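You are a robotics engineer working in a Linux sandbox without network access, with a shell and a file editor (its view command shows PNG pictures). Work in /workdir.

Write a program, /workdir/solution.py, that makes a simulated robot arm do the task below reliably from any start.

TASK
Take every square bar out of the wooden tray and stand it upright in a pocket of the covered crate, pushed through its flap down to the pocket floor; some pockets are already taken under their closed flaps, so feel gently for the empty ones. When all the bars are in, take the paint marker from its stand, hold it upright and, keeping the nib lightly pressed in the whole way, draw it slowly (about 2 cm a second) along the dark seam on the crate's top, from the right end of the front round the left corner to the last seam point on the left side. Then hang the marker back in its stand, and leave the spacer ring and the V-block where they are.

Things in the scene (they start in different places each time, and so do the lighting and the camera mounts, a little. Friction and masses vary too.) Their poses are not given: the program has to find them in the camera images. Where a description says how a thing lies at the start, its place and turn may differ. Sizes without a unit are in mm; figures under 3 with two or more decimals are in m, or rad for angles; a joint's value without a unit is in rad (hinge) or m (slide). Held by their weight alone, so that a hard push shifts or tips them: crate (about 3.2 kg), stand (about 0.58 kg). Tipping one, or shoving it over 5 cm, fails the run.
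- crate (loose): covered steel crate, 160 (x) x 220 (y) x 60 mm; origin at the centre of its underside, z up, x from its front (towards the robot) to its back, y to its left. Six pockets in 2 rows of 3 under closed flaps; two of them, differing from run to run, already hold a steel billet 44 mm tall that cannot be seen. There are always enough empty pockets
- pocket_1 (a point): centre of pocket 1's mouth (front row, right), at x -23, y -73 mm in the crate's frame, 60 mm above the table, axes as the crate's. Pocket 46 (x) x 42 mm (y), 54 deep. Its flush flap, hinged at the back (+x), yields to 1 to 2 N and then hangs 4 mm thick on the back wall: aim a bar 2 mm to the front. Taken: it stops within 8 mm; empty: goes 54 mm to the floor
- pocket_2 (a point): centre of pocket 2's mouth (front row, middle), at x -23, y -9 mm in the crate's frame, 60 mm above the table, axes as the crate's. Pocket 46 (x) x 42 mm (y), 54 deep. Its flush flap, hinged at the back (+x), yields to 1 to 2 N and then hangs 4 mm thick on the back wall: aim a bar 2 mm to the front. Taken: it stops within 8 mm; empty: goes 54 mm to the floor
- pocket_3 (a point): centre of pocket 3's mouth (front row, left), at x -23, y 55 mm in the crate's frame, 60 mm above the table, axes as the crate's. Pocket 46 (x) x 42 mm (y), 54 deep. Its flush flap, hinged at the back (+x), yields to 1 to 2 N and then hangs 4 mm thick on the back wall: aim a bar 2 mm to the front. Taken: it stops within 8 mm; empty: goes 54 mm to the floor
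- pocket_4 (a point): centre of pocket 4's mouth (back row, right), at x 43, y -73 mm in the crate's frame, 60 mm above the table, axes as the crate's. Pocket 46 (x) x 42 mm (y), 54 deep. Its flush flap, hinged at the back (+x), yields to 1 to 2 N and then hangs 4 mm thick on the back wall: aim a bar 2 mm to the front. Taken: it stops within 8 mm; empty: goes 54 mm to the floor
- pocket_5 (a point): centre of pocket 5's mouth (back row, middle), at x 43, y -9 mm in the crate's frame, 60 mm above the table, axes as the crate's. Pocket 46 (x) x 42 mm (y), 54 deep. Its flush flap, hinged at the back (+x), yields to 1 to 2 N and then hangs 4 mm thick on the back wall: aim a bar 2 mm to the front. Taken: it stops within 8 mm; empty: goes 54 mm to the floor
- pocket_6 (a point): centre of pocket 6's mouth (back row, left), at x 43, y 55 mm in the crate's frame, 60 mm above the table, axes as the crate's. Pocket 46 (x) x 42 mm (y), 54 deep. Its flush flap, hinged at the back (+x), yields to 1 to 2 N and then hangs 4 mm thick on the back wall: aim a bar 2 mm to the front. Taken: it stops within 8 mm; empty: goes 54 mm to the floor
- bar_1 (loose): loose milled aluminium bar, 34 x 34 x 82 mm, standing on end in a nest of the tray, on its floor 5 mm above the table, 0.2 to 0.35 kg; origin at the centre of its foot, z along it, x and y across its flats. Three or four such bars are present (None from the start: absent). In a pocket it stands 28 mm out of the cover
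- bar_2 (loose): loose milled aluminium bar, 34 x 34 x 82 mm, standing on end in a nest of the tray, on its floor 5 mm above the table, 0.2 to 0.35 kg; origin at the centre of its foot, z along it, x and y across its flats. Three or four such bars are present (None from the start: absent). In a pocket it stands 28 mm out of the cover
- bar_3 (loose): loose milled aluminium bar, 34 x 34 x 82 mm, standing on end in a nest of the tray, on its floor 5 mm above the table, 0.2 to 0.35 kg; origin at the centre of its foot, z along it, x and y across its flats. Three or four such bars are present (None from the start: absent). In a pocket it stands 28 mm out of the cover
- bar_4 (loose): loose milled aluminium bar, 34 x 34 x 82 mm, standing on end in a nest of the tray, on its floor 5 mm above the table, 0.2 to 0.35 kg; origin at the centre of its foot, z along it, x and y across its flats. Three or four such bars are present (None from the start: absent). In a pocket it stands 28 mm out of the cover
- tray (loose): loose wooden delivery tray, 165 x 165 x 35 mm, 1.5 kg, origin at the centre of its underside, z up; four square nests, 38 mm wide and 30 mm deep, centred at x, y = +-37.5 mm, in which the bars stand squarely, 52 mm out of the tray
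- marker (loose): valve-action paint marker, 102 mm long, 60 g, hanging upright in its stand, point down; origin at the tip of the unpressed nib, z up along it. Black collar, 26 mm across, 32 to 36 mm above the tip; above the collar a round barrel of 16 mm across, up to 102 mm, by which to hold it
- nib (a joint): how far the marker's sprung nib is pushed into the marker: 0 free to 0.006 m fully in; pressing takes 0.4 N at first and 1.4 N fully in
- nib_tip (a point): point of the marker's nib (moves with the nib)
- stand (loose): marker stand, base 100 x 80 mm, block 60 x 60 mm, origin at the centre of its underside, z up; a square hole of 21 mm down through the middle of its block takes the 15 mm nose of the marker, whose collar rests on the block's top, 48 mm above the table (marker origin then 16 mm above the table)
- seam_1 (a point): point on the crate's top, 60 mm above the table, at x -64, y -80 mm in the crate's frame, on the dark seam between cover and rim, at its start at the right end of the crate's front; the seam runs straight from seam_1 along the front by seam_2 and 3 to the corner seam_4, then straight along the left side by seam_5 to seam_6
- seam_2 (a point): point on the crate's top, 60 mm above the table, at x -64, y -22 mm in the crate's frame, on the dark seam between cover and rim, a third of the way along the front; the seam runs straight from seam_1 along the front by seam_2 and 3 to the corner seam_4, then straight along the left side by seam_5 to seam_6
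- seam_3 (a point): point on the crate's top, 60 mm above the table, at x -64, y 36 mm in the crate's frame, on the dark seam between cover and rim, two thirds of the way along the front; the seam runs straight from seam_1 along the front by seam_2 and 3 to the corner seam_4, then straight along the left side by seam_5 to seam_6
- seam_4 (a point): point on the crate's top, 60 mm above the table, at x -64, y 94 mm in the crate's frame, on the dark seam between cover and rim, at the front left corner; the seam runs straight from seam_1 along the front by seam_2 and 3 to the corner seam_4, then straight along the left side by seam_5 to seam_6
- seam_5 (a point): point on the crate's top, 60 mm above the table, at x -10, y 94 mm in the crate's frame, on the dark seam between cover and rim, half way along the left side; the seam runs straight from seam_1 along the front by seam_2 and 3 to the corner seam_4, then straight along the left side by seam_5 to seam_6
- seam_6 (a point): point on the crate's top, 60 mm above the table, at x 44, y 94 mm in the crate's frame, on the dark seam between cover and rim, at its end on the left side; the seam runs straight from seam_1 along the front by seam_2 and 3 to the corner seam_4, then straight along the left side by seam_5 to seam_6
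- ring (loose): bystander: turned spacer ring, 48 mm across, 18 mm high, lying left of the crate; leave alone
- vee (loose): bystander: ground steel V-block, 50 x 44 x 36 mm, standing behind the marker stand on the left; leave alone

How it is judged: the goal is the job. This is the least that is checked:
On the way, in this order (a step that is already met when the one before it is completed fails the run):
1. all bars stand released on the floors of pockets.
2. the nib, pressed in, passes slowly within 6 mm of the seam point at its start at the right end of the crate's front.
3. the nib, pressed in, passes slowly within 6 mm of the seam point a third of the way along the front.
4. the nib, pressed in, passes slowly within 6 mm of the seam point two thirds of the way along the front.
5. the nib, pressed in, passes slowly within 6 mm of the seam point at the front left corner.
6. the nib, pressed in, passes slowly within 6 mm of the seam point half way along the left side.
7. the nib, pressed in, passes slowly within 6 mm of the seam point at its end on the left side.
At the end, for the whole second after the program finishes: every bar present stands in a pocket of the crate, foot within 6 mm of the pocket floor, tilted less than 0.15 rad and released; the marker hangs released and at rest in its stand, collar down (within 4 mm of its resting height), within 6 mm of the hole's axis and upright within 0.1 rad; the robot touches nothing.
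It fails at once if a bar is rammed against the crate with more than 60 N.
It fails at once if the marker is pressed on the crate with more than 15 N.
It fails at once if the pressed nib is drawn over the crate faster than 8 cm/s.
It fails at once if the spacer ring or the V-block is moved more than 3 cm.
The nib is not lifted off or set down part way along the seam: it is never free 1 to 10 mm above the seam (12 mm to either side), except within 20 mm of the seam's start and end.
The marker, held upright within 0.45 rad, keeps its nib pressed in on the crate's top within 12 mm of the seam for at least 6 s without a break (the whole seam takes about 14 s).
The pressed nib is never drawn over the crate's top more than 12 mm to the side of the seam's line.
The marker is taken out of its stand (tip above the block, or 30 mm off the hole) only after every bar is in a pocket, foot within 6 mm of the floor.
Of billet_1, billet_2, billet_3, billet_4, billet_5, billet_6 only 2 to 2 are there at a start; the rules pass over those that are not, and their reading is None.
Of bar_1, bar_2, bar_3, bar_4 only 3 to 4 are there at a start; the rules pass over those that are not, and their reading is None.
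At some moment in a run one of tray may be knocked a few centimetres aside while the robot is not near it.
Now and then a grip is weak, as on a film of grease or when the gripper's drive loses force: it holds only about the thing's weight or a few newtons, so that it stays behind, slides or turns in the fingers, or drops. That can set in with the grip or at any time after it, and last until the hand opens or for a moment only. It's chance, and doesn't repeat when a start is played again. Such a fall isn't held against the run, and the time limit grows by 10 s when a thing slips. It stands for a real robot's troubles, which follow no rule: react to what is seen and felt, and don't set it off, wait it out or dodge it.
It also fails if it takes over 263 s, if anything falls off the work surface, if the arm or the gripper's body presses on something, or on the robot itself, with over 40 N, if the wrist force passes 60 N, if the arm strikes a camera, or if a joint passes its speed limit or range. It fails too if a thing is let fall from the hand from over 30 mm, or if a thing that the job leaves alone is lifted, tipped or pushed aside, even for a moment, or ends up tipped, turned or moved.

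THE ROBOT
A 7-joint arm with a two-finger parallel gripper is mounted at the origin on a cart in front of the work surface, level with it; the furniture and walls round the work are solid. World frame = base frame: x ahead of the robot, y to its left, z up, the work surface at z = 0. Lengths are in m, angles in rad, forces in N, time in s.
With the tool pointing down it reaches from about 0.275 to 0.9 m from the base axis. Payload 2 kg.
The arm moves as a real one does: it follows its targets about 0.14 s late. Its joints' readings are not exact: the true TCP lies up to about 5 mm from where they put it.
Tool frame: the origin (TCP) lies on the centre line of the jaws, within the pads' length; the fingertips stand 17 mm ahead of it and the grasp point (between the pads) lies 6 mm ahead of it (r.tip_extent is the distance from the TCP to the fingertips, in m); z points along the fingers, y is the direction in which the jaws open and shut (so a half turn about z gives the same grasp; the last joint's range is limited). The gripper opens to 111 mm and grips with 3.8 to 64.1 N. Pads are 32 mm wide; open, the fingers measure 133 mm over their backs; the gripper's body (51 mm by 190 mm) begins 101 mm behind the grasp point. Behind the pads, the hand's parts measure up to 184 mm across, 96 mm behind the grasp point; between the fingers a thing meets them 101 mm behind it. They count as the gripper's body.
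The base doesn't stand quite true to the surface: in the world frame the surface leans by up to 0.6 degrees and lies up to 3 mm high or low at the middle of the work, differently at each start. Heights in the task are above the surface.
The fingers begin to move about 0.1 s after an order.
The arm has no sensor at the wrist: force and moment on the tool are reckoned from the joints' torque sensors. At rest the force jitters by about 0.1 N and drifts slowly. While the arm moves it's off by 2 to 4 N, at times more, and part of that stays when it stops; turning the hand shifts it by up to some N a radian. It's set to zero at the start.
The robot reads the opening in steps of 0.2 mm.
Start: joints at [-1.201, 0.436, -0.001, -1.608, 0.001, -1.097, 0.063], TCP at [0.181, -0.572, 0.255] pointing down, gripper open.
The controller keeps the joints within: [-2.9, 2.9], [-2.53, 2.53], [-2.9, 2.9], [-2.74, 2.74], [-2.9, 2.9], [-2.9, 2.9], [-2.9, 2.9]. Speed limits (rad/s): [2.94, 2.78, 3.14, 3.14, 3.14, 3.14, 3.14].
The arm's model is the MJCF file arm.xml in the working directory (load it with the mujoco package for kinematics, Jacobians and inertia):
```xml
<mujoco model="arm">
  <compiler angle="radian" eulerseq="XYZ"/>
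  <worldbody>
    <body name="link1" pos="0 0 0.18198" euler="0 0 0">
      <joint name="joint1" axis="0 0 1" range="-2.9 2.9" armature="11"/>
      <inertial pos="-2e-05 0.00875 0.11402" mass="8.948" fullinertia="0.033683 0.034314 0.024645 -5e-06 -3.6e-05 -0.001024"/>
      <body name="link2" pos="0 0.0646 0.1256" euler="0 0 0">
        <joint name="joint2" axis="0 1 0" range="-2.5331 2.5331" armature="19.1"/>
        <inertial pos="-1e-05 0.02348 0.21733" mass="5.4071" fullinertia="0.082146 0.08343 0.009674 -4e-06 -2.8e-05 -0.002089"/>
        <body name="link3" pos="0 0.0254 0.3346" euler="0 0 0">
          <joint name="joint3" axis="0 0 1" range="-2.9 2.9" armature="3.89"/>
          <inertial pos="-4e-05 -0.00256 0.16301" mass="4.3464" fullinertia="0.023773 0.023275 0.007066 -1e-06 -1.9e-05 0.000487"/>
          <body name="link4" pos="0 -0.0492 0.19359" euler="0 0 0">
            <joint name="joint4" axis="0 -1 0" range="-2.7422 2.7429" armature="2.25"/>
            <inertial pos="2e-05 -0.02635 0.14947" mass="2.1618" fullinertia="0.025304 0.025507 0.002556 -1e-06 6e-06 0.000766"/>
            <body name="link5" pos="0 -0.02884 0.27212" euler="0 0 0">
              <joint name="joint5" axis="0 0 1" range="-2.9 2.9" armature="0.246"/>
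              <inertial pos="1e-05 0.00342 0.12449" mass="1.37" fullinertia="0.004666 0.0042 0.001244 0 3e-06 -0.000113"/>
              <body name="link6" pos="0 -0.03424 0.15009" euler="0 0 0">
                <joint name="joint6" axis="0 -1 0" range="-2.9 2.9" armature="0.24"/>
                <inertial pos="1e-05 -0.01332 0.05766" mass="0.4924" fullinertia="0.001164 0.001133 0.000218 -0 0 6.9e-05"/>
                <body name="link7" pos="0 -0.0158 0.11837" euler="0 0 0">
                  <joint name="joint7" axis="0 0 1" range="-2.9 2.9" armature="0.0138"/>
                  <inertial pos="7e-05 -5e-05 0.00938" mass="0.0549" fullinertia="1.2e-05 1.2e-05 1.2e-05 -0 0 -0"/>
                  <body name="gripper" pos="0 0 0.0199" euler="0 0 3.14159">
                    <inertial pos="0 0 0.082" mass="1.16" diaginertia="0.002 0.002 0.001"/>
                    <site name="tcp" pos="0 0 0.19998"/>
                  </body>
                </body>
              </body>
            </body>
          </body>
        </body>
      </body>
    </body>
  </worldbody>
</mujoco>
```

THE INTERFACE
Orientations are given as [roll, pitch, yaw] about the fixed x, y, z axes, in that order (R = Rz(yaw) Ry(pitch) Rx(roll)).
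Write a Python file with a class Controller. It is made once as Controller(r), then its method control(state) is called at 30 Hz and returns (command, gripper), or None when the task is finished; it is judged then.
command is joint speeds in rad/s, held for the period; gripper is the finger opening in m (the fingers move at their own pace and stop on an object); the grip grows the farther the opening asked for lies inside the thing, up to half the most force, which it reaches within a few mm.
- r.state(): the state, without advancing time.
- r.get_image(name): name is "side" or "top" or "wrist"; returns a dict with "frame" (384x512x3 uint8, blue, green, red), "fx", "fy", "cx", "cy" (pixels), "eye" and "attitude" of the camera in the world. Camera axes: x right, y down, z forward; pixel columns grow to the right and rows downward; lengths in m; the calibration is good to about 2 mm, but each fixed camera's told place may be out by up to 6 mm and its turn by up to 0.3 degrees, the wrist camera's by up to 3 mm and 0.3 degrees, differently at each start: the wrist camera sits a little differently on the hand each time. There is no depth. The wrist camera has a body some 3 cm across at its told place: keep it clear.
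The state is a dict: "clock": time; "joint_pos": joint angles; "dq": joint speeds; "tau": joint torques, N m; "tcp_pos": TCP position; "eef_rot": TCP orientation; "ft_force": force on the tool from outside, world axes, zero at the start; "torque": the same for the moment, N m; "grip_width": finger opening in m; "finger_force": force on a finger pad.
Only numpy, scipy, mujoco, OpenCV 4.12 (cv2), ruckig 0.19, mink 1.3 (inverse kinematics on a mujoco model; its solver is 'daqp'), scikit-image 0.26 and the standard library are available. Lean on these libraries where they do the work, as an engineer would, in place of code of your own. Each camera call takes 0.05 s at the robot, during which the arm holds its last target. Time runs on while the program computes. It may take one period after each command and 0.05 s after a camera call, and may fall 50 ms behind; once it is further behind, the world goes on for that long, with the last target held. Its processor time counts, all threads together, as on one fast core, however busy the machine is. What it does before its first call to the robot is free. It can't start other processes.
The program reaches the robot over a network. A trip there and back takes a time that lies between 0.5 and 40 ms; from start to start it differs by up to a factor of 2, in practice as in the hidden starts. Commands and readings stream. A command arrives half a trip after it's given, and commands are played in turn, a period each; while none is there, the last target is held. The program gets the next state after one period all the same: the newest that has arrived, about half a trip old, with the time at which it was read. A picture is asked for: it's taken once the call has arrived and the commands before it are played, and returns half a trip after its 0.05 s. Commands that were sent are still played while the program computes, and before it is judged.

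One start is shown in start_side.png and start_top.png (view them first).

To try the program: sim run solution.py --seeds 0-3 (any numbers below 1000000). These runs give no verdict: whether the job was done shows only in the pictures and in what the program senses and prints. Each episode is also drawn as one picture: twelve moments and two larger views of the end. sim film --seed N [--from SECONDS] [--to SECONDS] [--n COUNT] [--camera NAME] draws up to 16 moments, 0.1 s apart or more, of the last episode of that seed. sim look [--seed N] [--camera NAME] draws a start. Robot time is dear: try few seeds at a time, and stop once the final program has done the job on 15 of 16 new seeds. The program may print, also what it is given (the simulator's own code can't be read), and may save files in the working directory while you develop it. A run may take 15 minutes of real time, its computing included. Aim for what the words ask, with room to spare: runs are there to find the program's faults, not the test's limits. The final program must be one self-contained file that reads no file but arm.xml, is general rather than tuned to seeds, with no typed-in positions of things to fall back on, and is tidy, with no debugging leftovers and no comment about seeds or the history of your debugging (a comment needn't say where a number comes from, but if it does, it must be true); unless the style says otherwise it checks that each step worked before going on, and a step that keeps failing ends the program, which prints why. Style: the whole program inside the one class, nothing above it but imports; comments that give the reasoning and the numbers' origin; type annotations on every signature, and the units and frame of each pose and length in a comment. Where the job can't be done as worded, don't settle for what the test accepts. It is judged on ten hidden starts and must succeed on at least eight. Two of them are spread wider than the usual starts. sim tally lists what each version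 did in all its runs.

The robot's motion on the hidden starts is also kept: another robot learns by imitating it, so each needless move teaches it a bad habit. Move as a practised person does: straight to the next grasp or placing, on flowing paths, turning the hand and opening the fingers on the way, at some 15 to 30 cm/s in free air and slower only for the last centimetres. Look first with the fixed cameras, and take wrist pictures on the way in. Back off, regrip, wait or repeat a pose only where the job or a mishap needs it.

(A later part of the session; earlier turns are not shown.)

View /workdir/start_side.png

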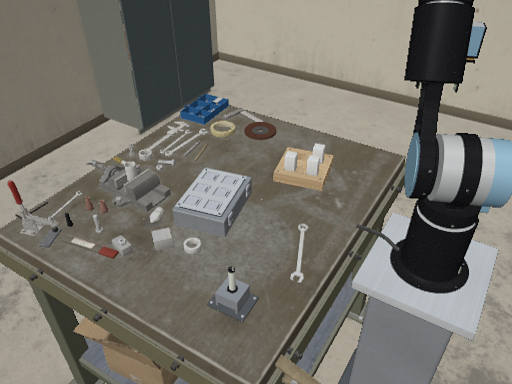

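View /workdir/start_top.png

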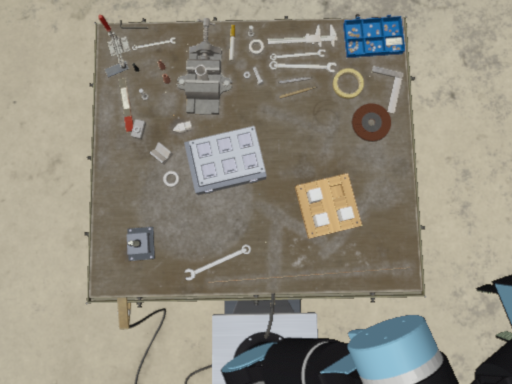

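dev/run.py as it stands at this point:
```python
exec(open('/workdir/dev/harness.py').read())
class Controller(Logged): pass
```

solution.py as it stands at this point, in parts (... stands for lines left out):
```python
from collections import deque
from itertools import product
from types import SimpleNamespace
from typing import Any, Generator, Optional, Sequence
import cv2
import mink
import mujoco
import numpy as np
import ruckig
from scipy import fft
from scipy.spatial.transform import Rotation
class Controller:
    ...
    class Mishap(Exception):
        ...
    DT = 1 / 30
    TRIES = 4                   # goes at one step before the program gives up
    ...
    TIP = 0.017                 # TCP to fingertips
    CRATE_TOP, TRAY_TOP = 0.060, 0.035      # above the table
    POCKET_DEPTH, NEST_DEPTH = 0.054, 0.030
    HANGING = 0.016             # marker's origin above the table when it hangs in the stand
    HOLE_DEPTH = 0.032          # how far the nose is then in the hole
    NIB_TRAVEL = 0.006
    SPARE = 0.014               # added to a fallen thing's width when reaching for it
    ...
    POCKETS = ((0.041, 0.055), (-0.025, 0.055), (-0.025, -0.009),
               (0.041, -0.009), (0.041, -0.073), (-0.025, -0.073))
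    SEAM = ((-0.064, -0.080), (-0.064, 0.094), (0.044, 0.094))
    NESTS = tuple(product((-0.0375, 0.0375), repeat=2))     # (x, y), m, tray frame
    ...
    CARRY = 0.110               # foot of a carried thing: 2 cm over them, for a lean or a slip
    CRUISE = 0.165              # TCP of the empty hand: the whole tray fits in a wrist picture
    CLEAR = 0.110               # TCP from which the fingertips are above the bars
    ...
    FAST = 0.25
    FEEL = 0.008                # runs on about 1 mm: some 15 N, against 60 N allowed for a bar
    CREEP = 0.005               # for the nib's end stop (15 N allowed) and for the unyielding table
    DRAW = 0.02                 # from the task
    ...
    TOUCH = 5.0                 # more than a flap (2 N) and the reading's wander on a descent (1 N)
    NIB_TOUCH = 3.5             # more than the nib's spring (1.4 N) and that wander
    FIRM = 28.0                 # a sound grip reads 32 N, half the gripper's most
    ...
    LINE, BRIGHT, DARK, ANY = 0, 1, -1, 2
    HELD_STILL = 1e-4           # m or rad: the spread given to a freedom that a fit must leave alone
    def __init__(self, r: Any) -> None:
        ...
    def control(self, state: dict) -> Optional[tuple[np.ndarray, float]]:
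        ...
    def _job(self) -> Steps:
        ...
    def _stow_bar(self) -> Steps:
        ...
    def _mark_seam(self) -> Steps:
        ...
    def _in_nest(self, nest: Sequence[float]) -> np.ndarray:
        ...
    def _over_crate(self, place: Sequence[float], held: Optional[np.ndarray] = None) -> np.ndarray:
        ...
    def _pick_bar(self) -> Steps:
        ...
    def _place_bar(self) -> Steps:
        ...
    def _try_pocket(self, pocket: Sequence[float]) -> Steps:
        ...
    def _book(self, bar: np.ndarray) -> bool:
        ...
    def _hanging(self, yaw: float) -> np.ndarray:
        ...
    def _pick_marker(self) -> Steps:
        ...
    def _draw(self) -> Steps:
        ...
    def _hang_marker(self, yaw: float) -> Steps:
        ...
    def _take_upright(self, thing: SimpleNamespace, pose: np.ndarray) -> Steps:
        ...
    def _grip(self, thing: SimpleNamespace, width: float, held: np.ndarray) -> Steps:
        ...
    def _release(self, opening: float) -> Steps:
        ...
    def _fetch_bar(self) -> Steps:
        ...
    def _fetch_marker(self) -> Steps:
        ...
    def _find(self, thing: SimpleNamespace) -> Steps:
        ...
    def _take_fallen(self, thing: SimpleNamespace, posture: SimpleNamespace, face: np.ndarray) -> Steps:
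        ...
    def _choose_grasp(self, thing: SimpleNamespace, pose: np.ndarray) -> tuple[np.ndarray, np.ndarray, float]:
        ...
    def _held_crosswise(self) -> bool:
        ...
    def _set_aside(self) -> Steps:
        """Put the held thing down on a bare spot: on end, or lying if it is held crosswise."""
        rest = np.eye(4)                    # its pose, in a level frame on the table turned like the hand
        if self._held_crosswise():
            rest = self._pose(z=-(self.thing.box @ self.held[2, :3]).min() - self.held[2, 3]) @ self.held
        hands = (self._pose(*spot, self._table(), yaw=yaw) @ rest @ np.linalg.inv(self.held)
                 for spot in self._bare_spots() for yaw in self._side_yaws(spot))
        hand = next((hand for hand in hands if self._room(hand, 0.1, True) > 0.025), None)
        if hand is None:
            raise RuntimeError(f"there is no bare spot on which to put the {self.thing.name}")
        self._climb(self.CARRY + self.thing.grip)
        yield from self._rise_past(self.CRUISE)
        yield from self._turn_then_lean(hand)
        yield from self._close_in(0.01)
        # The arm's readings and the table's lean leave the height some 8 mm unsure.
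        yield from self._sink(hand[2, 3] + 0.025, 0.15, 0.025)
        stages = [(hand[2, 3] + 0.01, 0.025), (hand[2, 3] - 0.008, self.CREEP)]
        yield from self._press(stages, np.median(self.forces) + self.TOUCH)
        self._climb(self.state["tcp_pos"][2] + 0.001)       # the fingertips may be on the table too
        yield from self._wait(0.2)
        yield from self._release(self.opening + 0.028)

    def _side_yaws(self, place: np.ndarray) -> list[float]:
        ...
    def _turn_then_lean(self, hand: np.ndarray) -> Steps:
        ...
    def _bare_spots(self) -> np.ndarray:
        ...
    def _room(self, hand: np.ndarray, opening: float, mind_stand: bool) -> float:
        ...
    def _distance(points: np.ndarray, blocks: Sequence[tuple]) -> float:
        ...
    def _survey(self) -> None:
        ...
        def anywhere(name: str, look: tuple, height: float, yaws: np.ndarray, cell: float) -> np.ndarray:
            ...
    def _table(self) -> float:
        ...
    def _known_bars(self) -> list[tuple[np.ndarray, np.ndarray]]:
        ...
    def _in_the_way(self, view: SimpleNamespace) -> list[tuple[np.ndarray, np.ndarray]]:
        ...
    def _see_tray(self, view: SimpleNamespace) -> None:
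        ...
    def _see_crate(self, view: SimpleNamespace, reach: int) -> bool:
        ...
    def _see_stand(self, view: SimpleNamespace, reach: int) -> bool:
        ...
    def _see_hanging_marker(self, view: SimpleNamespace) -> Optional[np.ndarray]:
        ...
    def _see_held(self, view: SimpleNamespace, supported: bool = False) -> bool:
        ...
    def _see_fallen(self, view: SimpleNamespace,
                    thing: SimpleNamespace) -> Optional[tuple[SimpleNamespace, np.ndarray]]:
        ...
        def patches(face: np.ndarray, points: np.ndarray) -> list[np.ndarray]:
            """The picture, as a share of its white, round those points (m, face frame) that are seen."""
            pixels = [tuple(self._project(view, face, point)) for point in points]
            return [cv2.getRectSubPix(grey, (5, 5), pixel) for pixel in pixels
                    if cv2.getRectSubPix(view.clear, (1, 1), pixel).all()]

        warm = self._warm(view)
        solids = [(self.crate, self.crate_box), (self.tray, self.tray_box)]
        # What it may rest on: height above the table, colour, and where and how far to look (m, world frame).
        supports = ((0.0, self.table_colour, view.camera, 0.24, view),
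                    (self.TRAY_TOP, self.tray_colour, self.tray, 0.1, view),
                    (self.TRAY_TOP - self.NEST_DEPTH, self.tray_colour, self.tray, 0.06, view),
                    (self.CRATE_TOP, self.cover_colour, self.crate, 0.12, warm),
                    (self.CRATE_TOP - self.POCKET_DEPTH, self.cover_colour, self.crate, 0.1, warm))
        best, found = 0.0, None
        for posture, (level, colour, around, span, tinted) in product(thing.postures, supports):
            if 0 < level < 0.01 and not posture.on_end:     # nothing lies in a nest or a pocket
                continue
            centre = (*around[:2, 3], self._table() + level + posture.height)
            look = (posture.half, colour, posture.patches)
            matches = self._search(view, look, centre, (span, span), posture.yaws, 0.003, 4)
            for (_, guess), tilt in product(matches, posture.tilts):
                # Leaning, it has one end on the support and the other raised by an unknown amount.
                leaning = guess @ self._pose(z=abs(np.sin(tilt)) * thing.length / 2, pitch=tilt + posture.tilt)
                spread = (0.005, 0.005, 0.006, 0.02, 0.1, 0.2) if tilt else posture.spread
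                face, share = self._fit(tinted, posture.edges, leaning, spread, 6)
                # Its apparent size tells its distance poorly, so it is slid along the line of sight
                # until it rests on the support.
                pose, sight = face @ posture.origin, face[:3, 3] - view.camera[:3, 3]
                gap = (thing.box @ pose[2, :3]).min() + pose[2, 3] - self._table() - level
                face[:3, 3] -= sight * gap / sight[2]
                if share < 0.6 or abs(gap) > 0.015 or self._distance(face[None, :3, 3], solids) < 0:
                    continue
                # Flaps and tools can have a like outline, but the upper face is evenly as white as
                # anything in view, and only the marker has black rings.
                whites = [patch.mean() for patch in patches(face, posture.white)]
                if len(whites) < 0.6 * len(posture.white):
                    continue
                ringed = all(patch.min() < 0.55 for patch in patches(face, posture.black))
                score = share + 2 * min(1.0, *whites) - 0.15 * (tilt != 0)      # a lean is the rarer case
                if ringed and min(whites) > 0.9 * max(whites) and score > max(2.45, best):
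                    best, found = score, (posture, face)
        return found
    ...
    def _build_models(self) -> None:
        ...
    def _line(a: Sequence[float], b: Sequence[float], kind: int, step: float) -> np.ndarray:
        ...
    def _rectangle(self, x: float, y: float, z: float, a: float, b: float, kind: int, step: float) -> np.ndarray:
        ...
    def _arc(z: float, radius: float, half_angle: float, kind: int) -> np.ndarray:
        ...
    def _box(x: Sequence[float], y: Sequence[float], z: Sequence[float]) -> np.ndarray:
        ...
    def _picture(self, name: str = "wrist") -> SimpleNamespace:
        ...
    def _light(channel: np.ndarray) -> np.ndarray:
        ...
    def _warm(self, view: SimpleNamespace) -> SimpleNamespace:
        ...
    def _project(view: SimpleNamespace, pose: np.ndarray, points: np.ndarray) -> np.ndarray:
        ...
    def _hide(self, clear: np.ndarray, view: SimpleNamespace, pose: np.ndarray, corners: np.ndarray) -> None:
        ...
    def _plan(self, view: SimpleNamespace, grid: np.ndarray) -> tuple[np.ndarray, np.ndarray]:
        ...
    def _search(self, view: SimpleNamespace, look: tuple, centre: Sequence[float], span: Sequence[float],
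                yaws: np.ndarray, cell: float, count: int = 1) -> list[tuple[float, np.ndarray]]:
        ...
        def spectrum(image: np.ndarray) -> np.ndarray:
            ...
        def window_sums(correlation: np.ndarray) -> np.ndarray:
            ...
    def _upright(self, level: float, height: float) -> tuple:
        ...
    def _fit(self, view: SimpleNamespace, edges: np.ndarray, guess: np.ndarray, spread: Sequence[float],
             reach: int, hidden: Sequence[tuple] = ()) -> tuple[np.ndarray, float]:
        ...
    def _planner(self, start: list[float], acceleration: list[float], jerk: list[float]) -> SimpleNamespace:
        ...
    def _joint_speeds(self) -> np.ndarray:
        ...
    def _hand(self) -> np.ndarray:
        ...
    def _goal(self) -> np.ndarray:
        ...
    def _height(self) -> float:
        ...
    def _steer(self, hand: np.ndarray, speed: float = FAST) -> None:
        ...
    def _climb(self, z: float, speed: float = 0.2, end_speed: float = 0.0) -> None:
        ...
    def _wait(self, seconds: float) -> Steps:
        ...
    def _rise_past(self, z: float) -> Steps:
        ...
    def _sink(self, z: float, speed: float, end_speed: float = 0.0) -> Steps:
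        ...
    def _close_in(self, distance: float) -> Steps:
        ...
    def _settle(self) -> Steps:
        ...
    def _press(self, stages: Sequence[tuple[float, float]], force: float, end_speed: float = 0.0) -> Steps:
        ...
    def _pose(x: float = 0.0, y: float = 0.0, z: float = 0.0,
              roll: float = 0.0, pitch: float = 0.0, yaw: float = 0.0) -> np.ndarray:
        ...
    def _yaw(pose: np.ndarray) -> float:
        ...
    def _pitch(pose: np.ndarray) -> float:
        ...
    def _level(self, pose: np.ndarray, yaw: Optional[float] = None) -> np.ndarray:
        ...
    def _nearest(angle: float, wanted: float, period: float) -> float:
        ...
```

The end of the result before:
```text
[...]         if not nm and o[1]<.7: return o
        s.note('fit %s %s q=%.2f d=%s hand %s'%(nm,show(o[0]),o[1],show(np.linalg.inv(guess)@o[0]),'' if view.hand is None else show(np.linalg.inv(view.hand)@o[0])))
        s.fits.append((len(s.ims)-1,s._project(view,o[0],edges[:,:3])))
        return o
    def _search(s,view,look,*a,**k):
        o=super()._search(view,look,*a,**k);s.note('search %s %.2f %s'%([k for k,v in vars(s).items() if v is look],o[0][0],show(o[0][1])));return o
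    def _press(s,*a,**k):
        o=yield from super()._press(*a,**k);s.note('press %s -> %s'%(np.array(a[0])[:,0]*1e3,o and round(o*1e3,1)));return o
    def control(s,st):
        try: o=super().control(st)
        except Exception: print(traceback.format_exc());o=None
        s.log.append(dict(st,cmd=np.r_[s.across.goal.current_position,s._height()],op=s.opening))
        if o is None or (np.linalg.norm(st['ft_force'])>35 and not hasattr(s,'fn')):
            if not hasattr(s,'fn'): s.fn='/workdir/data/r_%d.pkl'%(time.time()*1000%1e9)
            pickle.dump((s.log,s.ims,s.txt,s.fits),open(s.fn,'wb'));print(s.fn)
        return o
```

```bash
cd /workdir && cp solution.py dev/sol_v2.py && cat dev/p9.py && python - <<'E'
exec(open('dev/ed.py').read())
rep('''+ 0.001)       # the fingertips may be on the table too
        yield from self._wait(0.2)''','''+ 0.003)       # the fingertips may be on the table too
        yield from self._wait(0.3)''')
save()
E
ls data | tail -30; sim --help
```

```text
import sys;sys.path.insert(0,'dev')
from p3 import *
import re
def setup(c,txt,k):
    for t in txt:
        if int(t.split('#')[1].split()[0])>=k: break
        if "crate_edges" in t: v=np.array(t.split('] [')[1].split(']')[0].split(),float);c.crate=c._pose(*v[:3]/1e3,*np.radians(v[3:]))
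def run(f,ks,th='bar',placed=(),keep=None):
    c,view,ims,txt,log=load(f);th=getattr(c,th)
    for k in ks:
        setup(c,txt,k);c.placed=[c.crate@c._pose(*c.POCKETS[i],-.054) for i in placed]
        if keep is not None: c.nests=sorted(c.nests,key=lambda n:np.linalg.norm((c._in_nest(n)-c.crate)[:2,3]))[-keep:]
        v=view(k);t=time.process_time();o=c._see_fallen(v,th);t=time.process_time()-t
        print(f,k,th.name,'%.1fs'%t,o and (o[0].on_end,show(o[1]),Base._fit(c,v,o[0].edges,o[1],o[0].spread,2)[1]))
if __name__=='__main__':
    run('463685',(7,8,9),keep=3);run('507811',(5,6),keep=3);run('507811',(16,17,18),placed=(0,),keep=2)
    run('096600',(4,5,10,11,14,15),keep=2);run('096600',(17,18,4,11),'marker',keep=1)
    run('834442',(21,),placed=(1,3),keep=1);run('834442',(41,42,37),placed=(1,3,4,5),keep=4)
    run('173646',(7,8,9,10),keep=3);run('441560',(5,6,8,9),keep=3);run('298996',(22,23),keep=1)
fly.pkl
g_1799215390072.pkl
g_1799215391734.pkl
g_1799215393331.pkl
g_1799215393378.pkl
g_1799215397628.pkl
g_1799215398865.pkl
r_216210670.pkl
r_216373104.pkl
r_216385269.pkl
r_216622741.pkl
r_216624622.pkl
r_216625642.pkl
r_216627547.pkl
r_216721437.pkl
r_216725808.pkl
r_216728155.pkl
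r_216731215.pkl
r_217096600.pkl
r_217834442.pkl
r_218463685.pkl
r_218507811.pkl
r_219173646.pkl
r_219298996.pkl
r_219441560.pkl
r_220511792.pkl
r_220602610.pkl
r_220986508.pkl
r_221018570.pkl
usage: sim [-h] {run,look,film,tally} ...

positional arguments:
  {run,look,film,tally}

options:
  -h, --help            show this help message and exit
```

```bash
cd /workdir && python dev/p9.py > /tmp/a.txt 2>&1; python - <<'E'
exec(open('dev/ed.py').read())
rep('''                score = share + 2 * min(1.0, *whites) - 0.15 * (tilt != 0)      # a lean is the rarer case
                if ringed and min(whites) > 0.9 * max(whites) and score > max(2.45, best):
                    best, found = score, (posture, face)''','''                score = share + 2 * min(1.0, *whites) - 0.15 * (tilt != 0)      # a lean is the rarer case
                rank = score - 0.2 * posture.on_end         # half a lying bar looks like a bar's end
                if ringed and min(whites) > 0.9 * max(whites) and score > 2.45 and rank > best:
                    best, found = rank, (posture, face)''')
save()
E
python dev/p9.py > /tmp/b.txt 2>&1; cat /tmp/a.txt; echo; diff <(sed 's/ [0-9.]*s / /' /tmp/a.txt) <(sed 's/ [0-9.]*s / /' /tmp/b.txt)
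```

```text
463685 7 bar 0.5s (False, array([619. ,  -0.5,  96.2,   0. ,   0. ,  83.8]), np.float64(0.7538461538461538))
463685 8 bar 0.5s (False, array([619.3,   0.6,  96.2,   0. ,  -0. ,  84.1]), np.float64(0.5263157894736842))
463685 9 bar 0.5s (False, array([619.2,  -0.3,  96.2,   0. ,  -0. ,  83.8]), np.float64(0.868421052631579))
507811 5 bar 0.5s (True, array([ 489.3, -173.7,   82.2,   -0.2,   -0.4,   78.8]), np.float64(1.0))
507811 6 bar 0.5s (True, array([ 490.8, -175.3,   82.7,   -1.6,    0.8,   78.9]), np.float64(1.0))
507811 16 bar 0.5s (True, array([488.9,  95.3,  89.1,   1.1,  -0.3,  82.1]), np.float64(0.8382352941176471))
507811 17 bar 0.5s (True, array([489.4,  96.1,  89.1,  -0.8,   0.5,  81.8]), np.float64(0.8235294117647058))
507811 18 bar 0.5s (True, array([489.3,  95. ,  89.4,  -1.9,   0.5,  82.4]), np.float64(1.0))
096600 4 bar 0.5s (False, array([559.4, -25.3,  34. ,   0. ,  -0. , 106.1]), np.float64(1.0))
096600 5 bar 0.5s (False, array([559.6, -24.6,  34. ,   0. ,  -0. , 106.2]), np.float64(1.0))
096600 10 bar 0.5s (False, array([674.1,  65.4,  94. ,  -0. ,  -0. ,  14.3]), np.float64(0.9210526315789473))
096600 11 bar 0.6s (False, array([674. ,  66.3,  94. ,  -0. ,  -0. ,  14.3]), np.float64(0.9473684210526315))
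096600 14 bar 0.5s None
096600 15 bar 0.5s None
096600 17 marker 0.4s (False, array([507.1, 182.5,  11.8,   0.1,   4. , -54.7]), np.float64(0.8524590163934426))
096600 18 marker 0.4s (False, array([506.7, 183.3,  11.8,   0.1,   4. , -54.7]), np.float64(0.8852459016393442))
096600 4 marker 0.4s None
096600 11 marker 0.4s None
834442 21 bar 0.5s (True, array([ 592.2, -236.2,   81.8,    0. ,    0.5,   25.8]), np.float64(1.0))
834442 41 bar 0.5s None
834442 42 bar 0.5s None
834442 37 bar 0.5s None
173646 7 bar 0.6s (False, array([619. ,  -0.5,  96.2,   0. ,   0. ,  83.8]), np.float64(0.7538461538461538))
173646 8 bar 0.5s (False, array([621.4,   0. ,  96.2,  -0. ,  -0. ,  83.8]), np.float64(0.39473684210526316))
173646 9 bar 0.5s (True, array([618.4, -23.4,  90.5,  -0.7,   0.3,  83.9]), np.float64(0.5441176470588235))
173646 10 bar 0.5s (True, array([618.2, -23.5,  90.7,   0.3,   1.5,  83.6]), np.float64(0.4117647058823529))
441560 5 bar 0.5s None
441560 6 bar 0.5s (False, array([ 495.1, -120.2,   34. ,    0. ,   -0. ,   69.9]), np.float64(0.9701492537313433))
441560 8 bar 0.5s (True, array([ 441.4, -128. ,   82.3,   -0.7,   -0.3,   73.2]), np.float64(1.0))
441560 9 bar 0.5s (True, array([ 441. , -128.1,   82.3,   -0.1,   -0.8,   73.4]), np.float64(1.0))
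298996 22 bar 0.5s (False, array([412.7,  97.9,  31.9,   0. ,   0. ,  45.7]), np.float64(0.9692307692307692))
298996 23 bar 0.5s (False, array([412.3,  97.9,  31.9,  -0. ,   0. ,  45.5]), np.float64(1.0))
```

```bash
cd /workdir && cat dev/ins.py; python dev/ins.py 173646 im 7 8 9 10 2>&1 | tail -3
```

View /workdir/pics/a.png

```text
import pickle,cv2,numpy as np,sys,glob,os
np.set_printoptions(precision=1,suppress=True,linewidth=200)
f=sys.argv[1]
f=sorted(glob.glob('data/r_*'),key=os.path.getmtime)[-1] if f=='-' else glob.glob('data/r_*%s*'%f)[0]
log,ims,txt,fits=pickle.load(open(f,'rb'))
c=sys.argv[2]
if c=='txt': print('\n'.join(txt))
if c=='log':
    for l in [l for l in log if float(sys.argv[3])<=l['clock']<=float(sys.argv[4])][::int(sys.argv[5]) if len(sys.argv)>5 else 1]:
        print('%.2f'%l['clock'],l['cmd'][[0,1,4]]*1e3,l['tcp_pos']*1e3,l['ft_force'],'%.1f/%.1f %.1f'%(l['op']*1e3,l['grip_width']*1e3,l['finger_force']))
if c in('im','zoom'):
    ks=[int(a) for a in sys.argv[3:]] or range(len(ims));o=[];z=1 if c=='im' else 3
    for k in ks:
        a=cv2.resize(ims[k]['frame'],None,fx=z,fy=z,interpolation=cv2.INTER_CUBIC)
        for j,p in fits:
            if j==k:
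                for q in p: cv2.circle(a,tuple(((q+.5)*z).astype(int)),0 if z==1 else 1,(0,0,255),-1)
        a=a[:300] if z==1 and ims[k]['name']=='wrist' else a[40:340] if z==1 else a[300:900,450:1100]
        a=a.copy();cv2.putText(a,'%d %.1f'%(k,ims[k]['st']['clock']),(5,20),0,.6,(0,255,255),2);o.append(a)
    n=4 if z==1 else 3
    while len(o)%n:o.append(o[0]*0)
    cv2.imwrite('pics/a.png',np.vstack([np.hstack(o[k:k+n]) for k in range(0,len(o),n)]))
```

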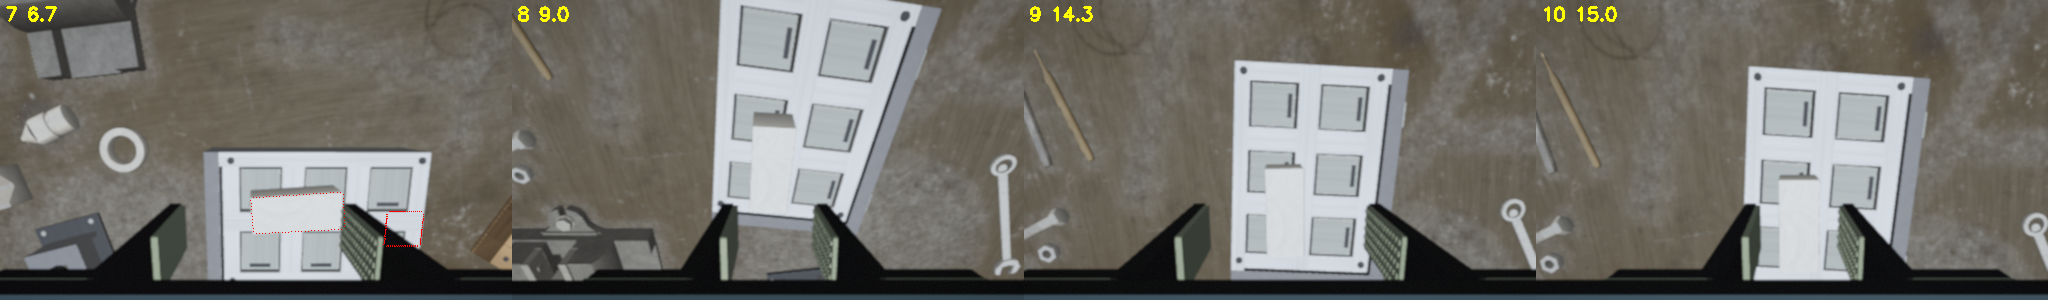

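```bash
cd /workdir && cat > /tmp/t.py <<'E'
import sys;sys.path.insert(0,'dev')
src=open('solution.py').read()
open('/tmp/keep.py','w').write(src)
open('solution.py','w').write(src.replace("                if ringed and min(whites)","                if score>2.2: print('   ',posture.on_end,level,tilt,round(share,2),round(min(whites),2),round(max(whites),2),round(score,2),face[:3,3].round(3))\n                if ringed and min(whites)"))
try:
    from p9 import *
    run('173646',(9,10),keep=3);run('507811',(16,17,18),placed=(0,),keep=2)
finally: open('solution.py','w').write(src)
E
python /tmp/t.py
```

```text
    True 0.005999999999999998 0.0 0.75 0.99 1.0 2.73 [ 0.6 -0.   0.1]
173646 9 bar 0.6s (True, array([618.4, -23.4,  90.5,  -0.7,   0.3,  83.9]), np.float64(0.5441176470588235))
    True 0.06 0.0 0.63 0.83 0.98 2.3 [ 0.6 -0.1  0.1]
    True 0.06 0.0 0.66 0.98 0.99 2.62 [0.6 0.  0.1]
    True 0.005999999999999998 0.0 0.72 0.99 1.0 2.7 [ 0.6 -0.   0.1]
173646 10 bar 0.6s (True, array([618.2, -23.5,  90.7,   0.3,   1.5,  83.6]), np.float64(0.4117647058823529))
    True 0.005999999999999998 0.0 1.0 0.99 1.0 2.98 [0.5 0.1 0.1]
507811 16 bar 0.6s (True, array([488.9,  95.3,  89.1,   1.1,  -0.3,  82.1]), np.float64(0.8382352941176471))
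    True 0.0 0.0 0.75 0.73 0.76 2.21 [0.7 0.3 0.1]
    True 0.005999999999999998 0.0 1.0 0.99 1.0 2.99 [0.5 0.1 0.1]
507811 17 bar 0.6s (True, array([489.4,  96.1,  89.1,  -0.8,   0.5,  81.8]), np.float64(0.8235294117647058))
    True 0.005999999999999998 0.0 1.0 1.0 1.0 2.99 [0.5 0.1 0.1]
507811 18 bar 0.6s (True, array([489.3,  95. ,  89.4,  -1.9,   0.5,  82.4]), np.float64(1.0))
```

```bash
cd /workdir && python - <<'E'
exec(open('dev/ed.py').read())
rep('''                rank = score - 0.2 * posture.on_end         # half a lying bar looks like a bar's end
                if ringed and min(whites) > 0.9 * max(whites) and score > 2.45 and rank > best:
                    best, found = rank, (posture, face)''','''                if ringed and min(whites) > 0.9 * max(whites) and score > max(2.45, best):
                    best, found = score, (posture, face)''')
rep('''                if share < 0.6 or abs(gap) > 0.015 or self._distance(face[None, :3, 3], solids) < 0:''',
'''                needed = 0.8 if posture.on_end else 0.6     # half a lying bar has 3 of an end's 4 edges
                if share < needed or abs(gap) > 0.015 or self._distance(face[None, :3, 3], solids) < 0:''')
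save()
E
python dev/p9.py > /tmp/b.txt 2>&1; diff <(sed 's/ [0-9.]*s / /' /tmp/a.txt) <(sed 's/ [0-9.]*s / /' /tmp/b.txt); time sim run dev/run.py --seeds 100-103
```

```text
25,26c25,26
< 173646 9 bar (True, array([618.4, -23.4,  90.5,  -0.7,   0.3,  83.9]), np.float64(0.5441176470588235))
< 173646 10 bar (True, array([618.2, -23.5,  90.7,   0.3,   1.5,  83.6]), np.float64(0.4117647058823529))
---
> 173646 9 bar None
> 173646 10 bar None
seed 100: ran (68.66 s)
  peaks (forces smoothed over 0.04 s; joint_speed as a share of its limit): {'wrist_N': 12.67, 'joint_speed': 0.19}
  printed:
    Done: 4 bars stand in the crate, the seam is drawn, the marker is back.
    /workdir/data/r_221469292.pkl
seed 101: ran (59.88 s, 0.07 s of it while the program computed)
  peaks (forces smoothed over 0.04 s; joint_speed as a share of its limit): {'wrist_N': 16.42, 'joint_speed': 0.18}
  printed:
    Done: 3 bars stand in the crate, the seam is drawn, the marker is back.
    /workdir/data/r_221436310.pkl
seed 102: stopped at 22.23 s: the force at the wrist passed 60 N (22.23 s)
  peaks (forces smoothed over 0.04 s; joint_speed as a share of its limit): {'wrist_N': 60.0, 'joint_speed': 0.32}
  printed:
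    /workdir/data/r_221356516.pkl
seed 103: ran (60.45 s)
  peaks (forces smoothed over 0.04 s; joint_speed as a share of its limit): {'wrist_N': 15.93, 'joint_speed': 0.18}
  printed:
    Done: 3 bars stand in the crate, the seam is drawn, the marker is back.
    /workdir/data/r_221440611.pkl
seed 100 drawn, picture: /workdir/pics/film_34_100.png
seed 101 drawn, picture: /workdir/pics/film_34_101.png
seed 102 drawn, picture: /workdir/pics/film_34_102.png
seed 103 drawn, picture: /workdir/pics/film_34_103.png
4 run

real	2m51.010s
user	0m0.045s
sys	0m0.009s
```

```bash
cd /workdir && python dev/ins.py 221356516 txt; python dev/ins.py 221356516 log 19 23 2; python dev/ins.py 221356516 im
```

View /workdir/pics/film_34_102.png

View /workdir/pics/a.png

```text
0.00 #1 fit ['finger_edges'] [ 180.9 -573.8  253.7    0.     0.   -72.6] q=0.90 d=[ 2.  -0.3 -1.5 -0.  -0.  -0.1] hand 
0.00 #1 search ['tray_look'] 0.72 [ 520. -360.   35.    0.    0.   25.]
0.00 #1 search ['crate_look'] 0.95 [641. -42.  60.   0.   0.  -6.]
0.00 #1 fit ['crate_edges'] [639.  -38.3  60.   -0.   -0.   -5.9] q=0.87 d=[-2.3  3.4  0.  -0.  -0.   0.1] hand 
0.00 #1 search ['stand_look'] 0.83 [525. 230.  35.   0.   0.  20.]
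1.80 #2 search ['tray_look'] 0.76 [ 512. -364.   35.    0.    0.   21.]
2.28 #3 fit ['bar.top'] [ 532.9 -316.4    1.1    0.    -0.    22.3] q=1.00 d=[-7.4 -3.5 -3.9  0.  -0.  -2.7] hand [  -3.1   -2.9 -142.9    0.     0.    -1.7]
3.51 #4 fit ['bar.held_edges'] [ 531.2 -315.3   91.7    0.2   -0.9   22.3] q=0.85 d=[ 0.1  0.4  0.3 -0.  -1.1  0. ] hand [ 0.1  0.4  0.3 -0.  -1.1  0. ]
4.99 #5 fit ['bar.held_edges'] [638.6 -90.6 189.7  -0.1  -0.    2.9] q=0.99 d=[-0.3 -0.  -0.7  0.   0.6  0. ] hand [-0.2  0.4 -0.4  0.  -0.5  0. ]
4.99 #5 fit ['crate_edges'] [635.7 -44.3  59.4   0.4  -0.   -6.3] q=0.99 d=[-2.7 -6.2 -0.6  0.4 -0.  -0.4] hand [   0.4   47.  -130.7    0.6   -0.5   -9.2]
5.54 #6 fit ['bar.held_edges'] [681.1   4.1 188.8   0.   -0.3  -5.3] q=0.76 d=[ 0.   0.   0.   0.  -0.1  0. ] hand [-0.2  0.4 -0.4  0.  -0.6  0. ]
5.54 #6 fit ['crate_edges'] [635.1 -43.5  58.    0.3  -0.3  -6.3] q=0.99 d=[-0.7  0.8 -1.3 -0.1 -0.3 -0. ] hand [ -40.9  -51.3 -131.3    0.3   -0.6   -1. ]
7.49 #6 press [125.9] -> None
7.49 #7 fit ['bar.held_edges'] [683.    6.7 125.    0.   -1.3  -6.3] q=0.84 d=[ 0.7 -0.  -1.7  0.  -1.3  0. ] hand [ 0.5  0.4 -2.   0.  -1.9  0. ]
8.84 #7 press [90.6 85.6 77.6] -> 84.7
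9.01 #8 fit ['bar.top'] [682.8   6.9   8.2  -0.   -1.8  -6.2] q=0.48 d=[-2.2  0.2  2.5 -0.  -0.5  0.1] hand [  0.1   0.5 -76.3  -0.   -2.3   0.1]
9.01 #8 fit ['bar.top'] [681.5   6.1   5.2   0.1  -1.6  -6.2] q=0.98 d=[-3.4 -0.7 -0.4  0.1 -0.3  0.1] hand [ -1.   -0.5 -79.3   0.1  -2.1   0.1]
11.29 #9 search ['tray_look'] 0.69 [ 512.4 -365.4   31.1    0.     0.    22.3]
11.38 #10 fit ['bar.top'] [ 463.5 -345.6   -0.1    0.    -0.    22.3] q=1.00 d=[-0.2 -0.7 -1.2  0.  -0.  -0. ] hand [  -4.9   -1.2 -149.5    0.3    0.1    0.8]
12.67 #11 fit ['bar.held_edges'] [ 461.  -344.7   90.5    0.3    0.5   22.3] q=0.81 d=[-1.   0.4  0.2 -0.   0.3 -0. ] hand [-1.   0.4  0.2 -0.   0.3 -0. ]
14.25 #12 fit ['bar.held_edges'] [571.2 -94.7 190.3  -0.   -0.9   2.1] q=0.96 d=[ 0.2  0.   0.3 -0.  -0.7 -0. ] hand [-0.9  0.4  0.5 -0.  -0.5 -0. ]
14.25 #12 fit ['crate_edges'] [635.7 -44.7  59.4   0.6  -0.3  -6.3] q=0.99 d=[ 0.7 -1.2  1.4  0.3  0.1 -0. ] hand [  64.4   48.1 -130.9    0.5    0.2   -8.5]
14.83 #13 fit ['bar.held_edges'] [615.1   9.6 189.6   0.1  -0.6  -5.4] q=0.94 d=[ 0.  -0.   0.1  0.  -0.1  0. ] hand [-0.8  0.4  0.6 -0.  -0.6  0. ]
14.83 #13 fit ['crate_edges'] [635.1 -43.7  58.6   0.5  -0.1  -6.4] q=0.99 d=[-0.8  0.9 -0.8 -0.1  0.1 -0. ] hand [  24.   -50.9 -130.4    0.4   -0.1   -0.9]
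16.78 #13 press [125.5] -> None
16.78 #14 fit ['bar.held_edges'] [616.9  13.6 127.7  -0.   -0.8  -6.4] q=0.68 d=[ 0.3  0.   0.5  0.  -0.8  0. ] hand [-0.5  0.4  1.1 -0.  -1.4  0. ]
16.78 #14 fit ['bar.held_edges'] [617.3  13.5 128.7  -0.   -1.4  -6.4] q=0.67 d=[ 0.7  0.   1.5 -0.  -1.4  0. ] hand [-0.2  0.4  2.1 -0.  -2.   0. ]
16.78 #14 fit ['bar.held_edges'] [613.4  13.9 127.4  -0.   -7.2  -6.4] q=0.62 d=[-3.1 -0.   0.6  0.  -0.3  0. ] hand [-4.1  0.4  0.7 -0.  -7.7  0. ]
16.78 #14 fit ['bar.held_edges'] [615.3  13.7 124.7  -0.    5.   -6.4] q=0.70 d=[-1.1 -0.  -2.7  0.  -1.8  0. ] hand [-2.1  0.3 -1.9 -0.   4.5  0. ]
16.78 #14 fit ['bar.held_edges'] [618.5  13.4 127.   -0.   -9.8  -6.4] q=0.50 d=[ 2.  -0.  -0.4 -0.   4.6  0. ] hand [  1.1   0.4   0.5  -0.  -10.3   0. ]
16.78 #14 fit ['bar.held_edges'] [615.   13.8 128.9  -0.   15.7  -6.4] q=0.92 d=[-2.1 -0.   1.   0.   1.4  0. ] hand [-2.4  0.4  2.3 -0.  15.2  0. ]
17.87 #15 fit ['bar.held_edges'] [610.2 -48.  157.8   0.1   0.3  -6.5] q=0.84 d=[ 0.8 -0.7  7.3  0.  -0.2  0. ] hand [ 0.2 -0.3  9.1 -0.  15.   0. ]
17.87 #15 fit ['crate_edges'] [635.9 -44.9  58.9   0.5  -0.3  -6.4] q=0.94 d=[ 0.9 -1.1  0.3  0.  -0.2 -0.1] hand [ -0.6   5.6 -93.    0.5  14.4   0. ]
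18.32 #15 press [116.9] -> 132.2
```

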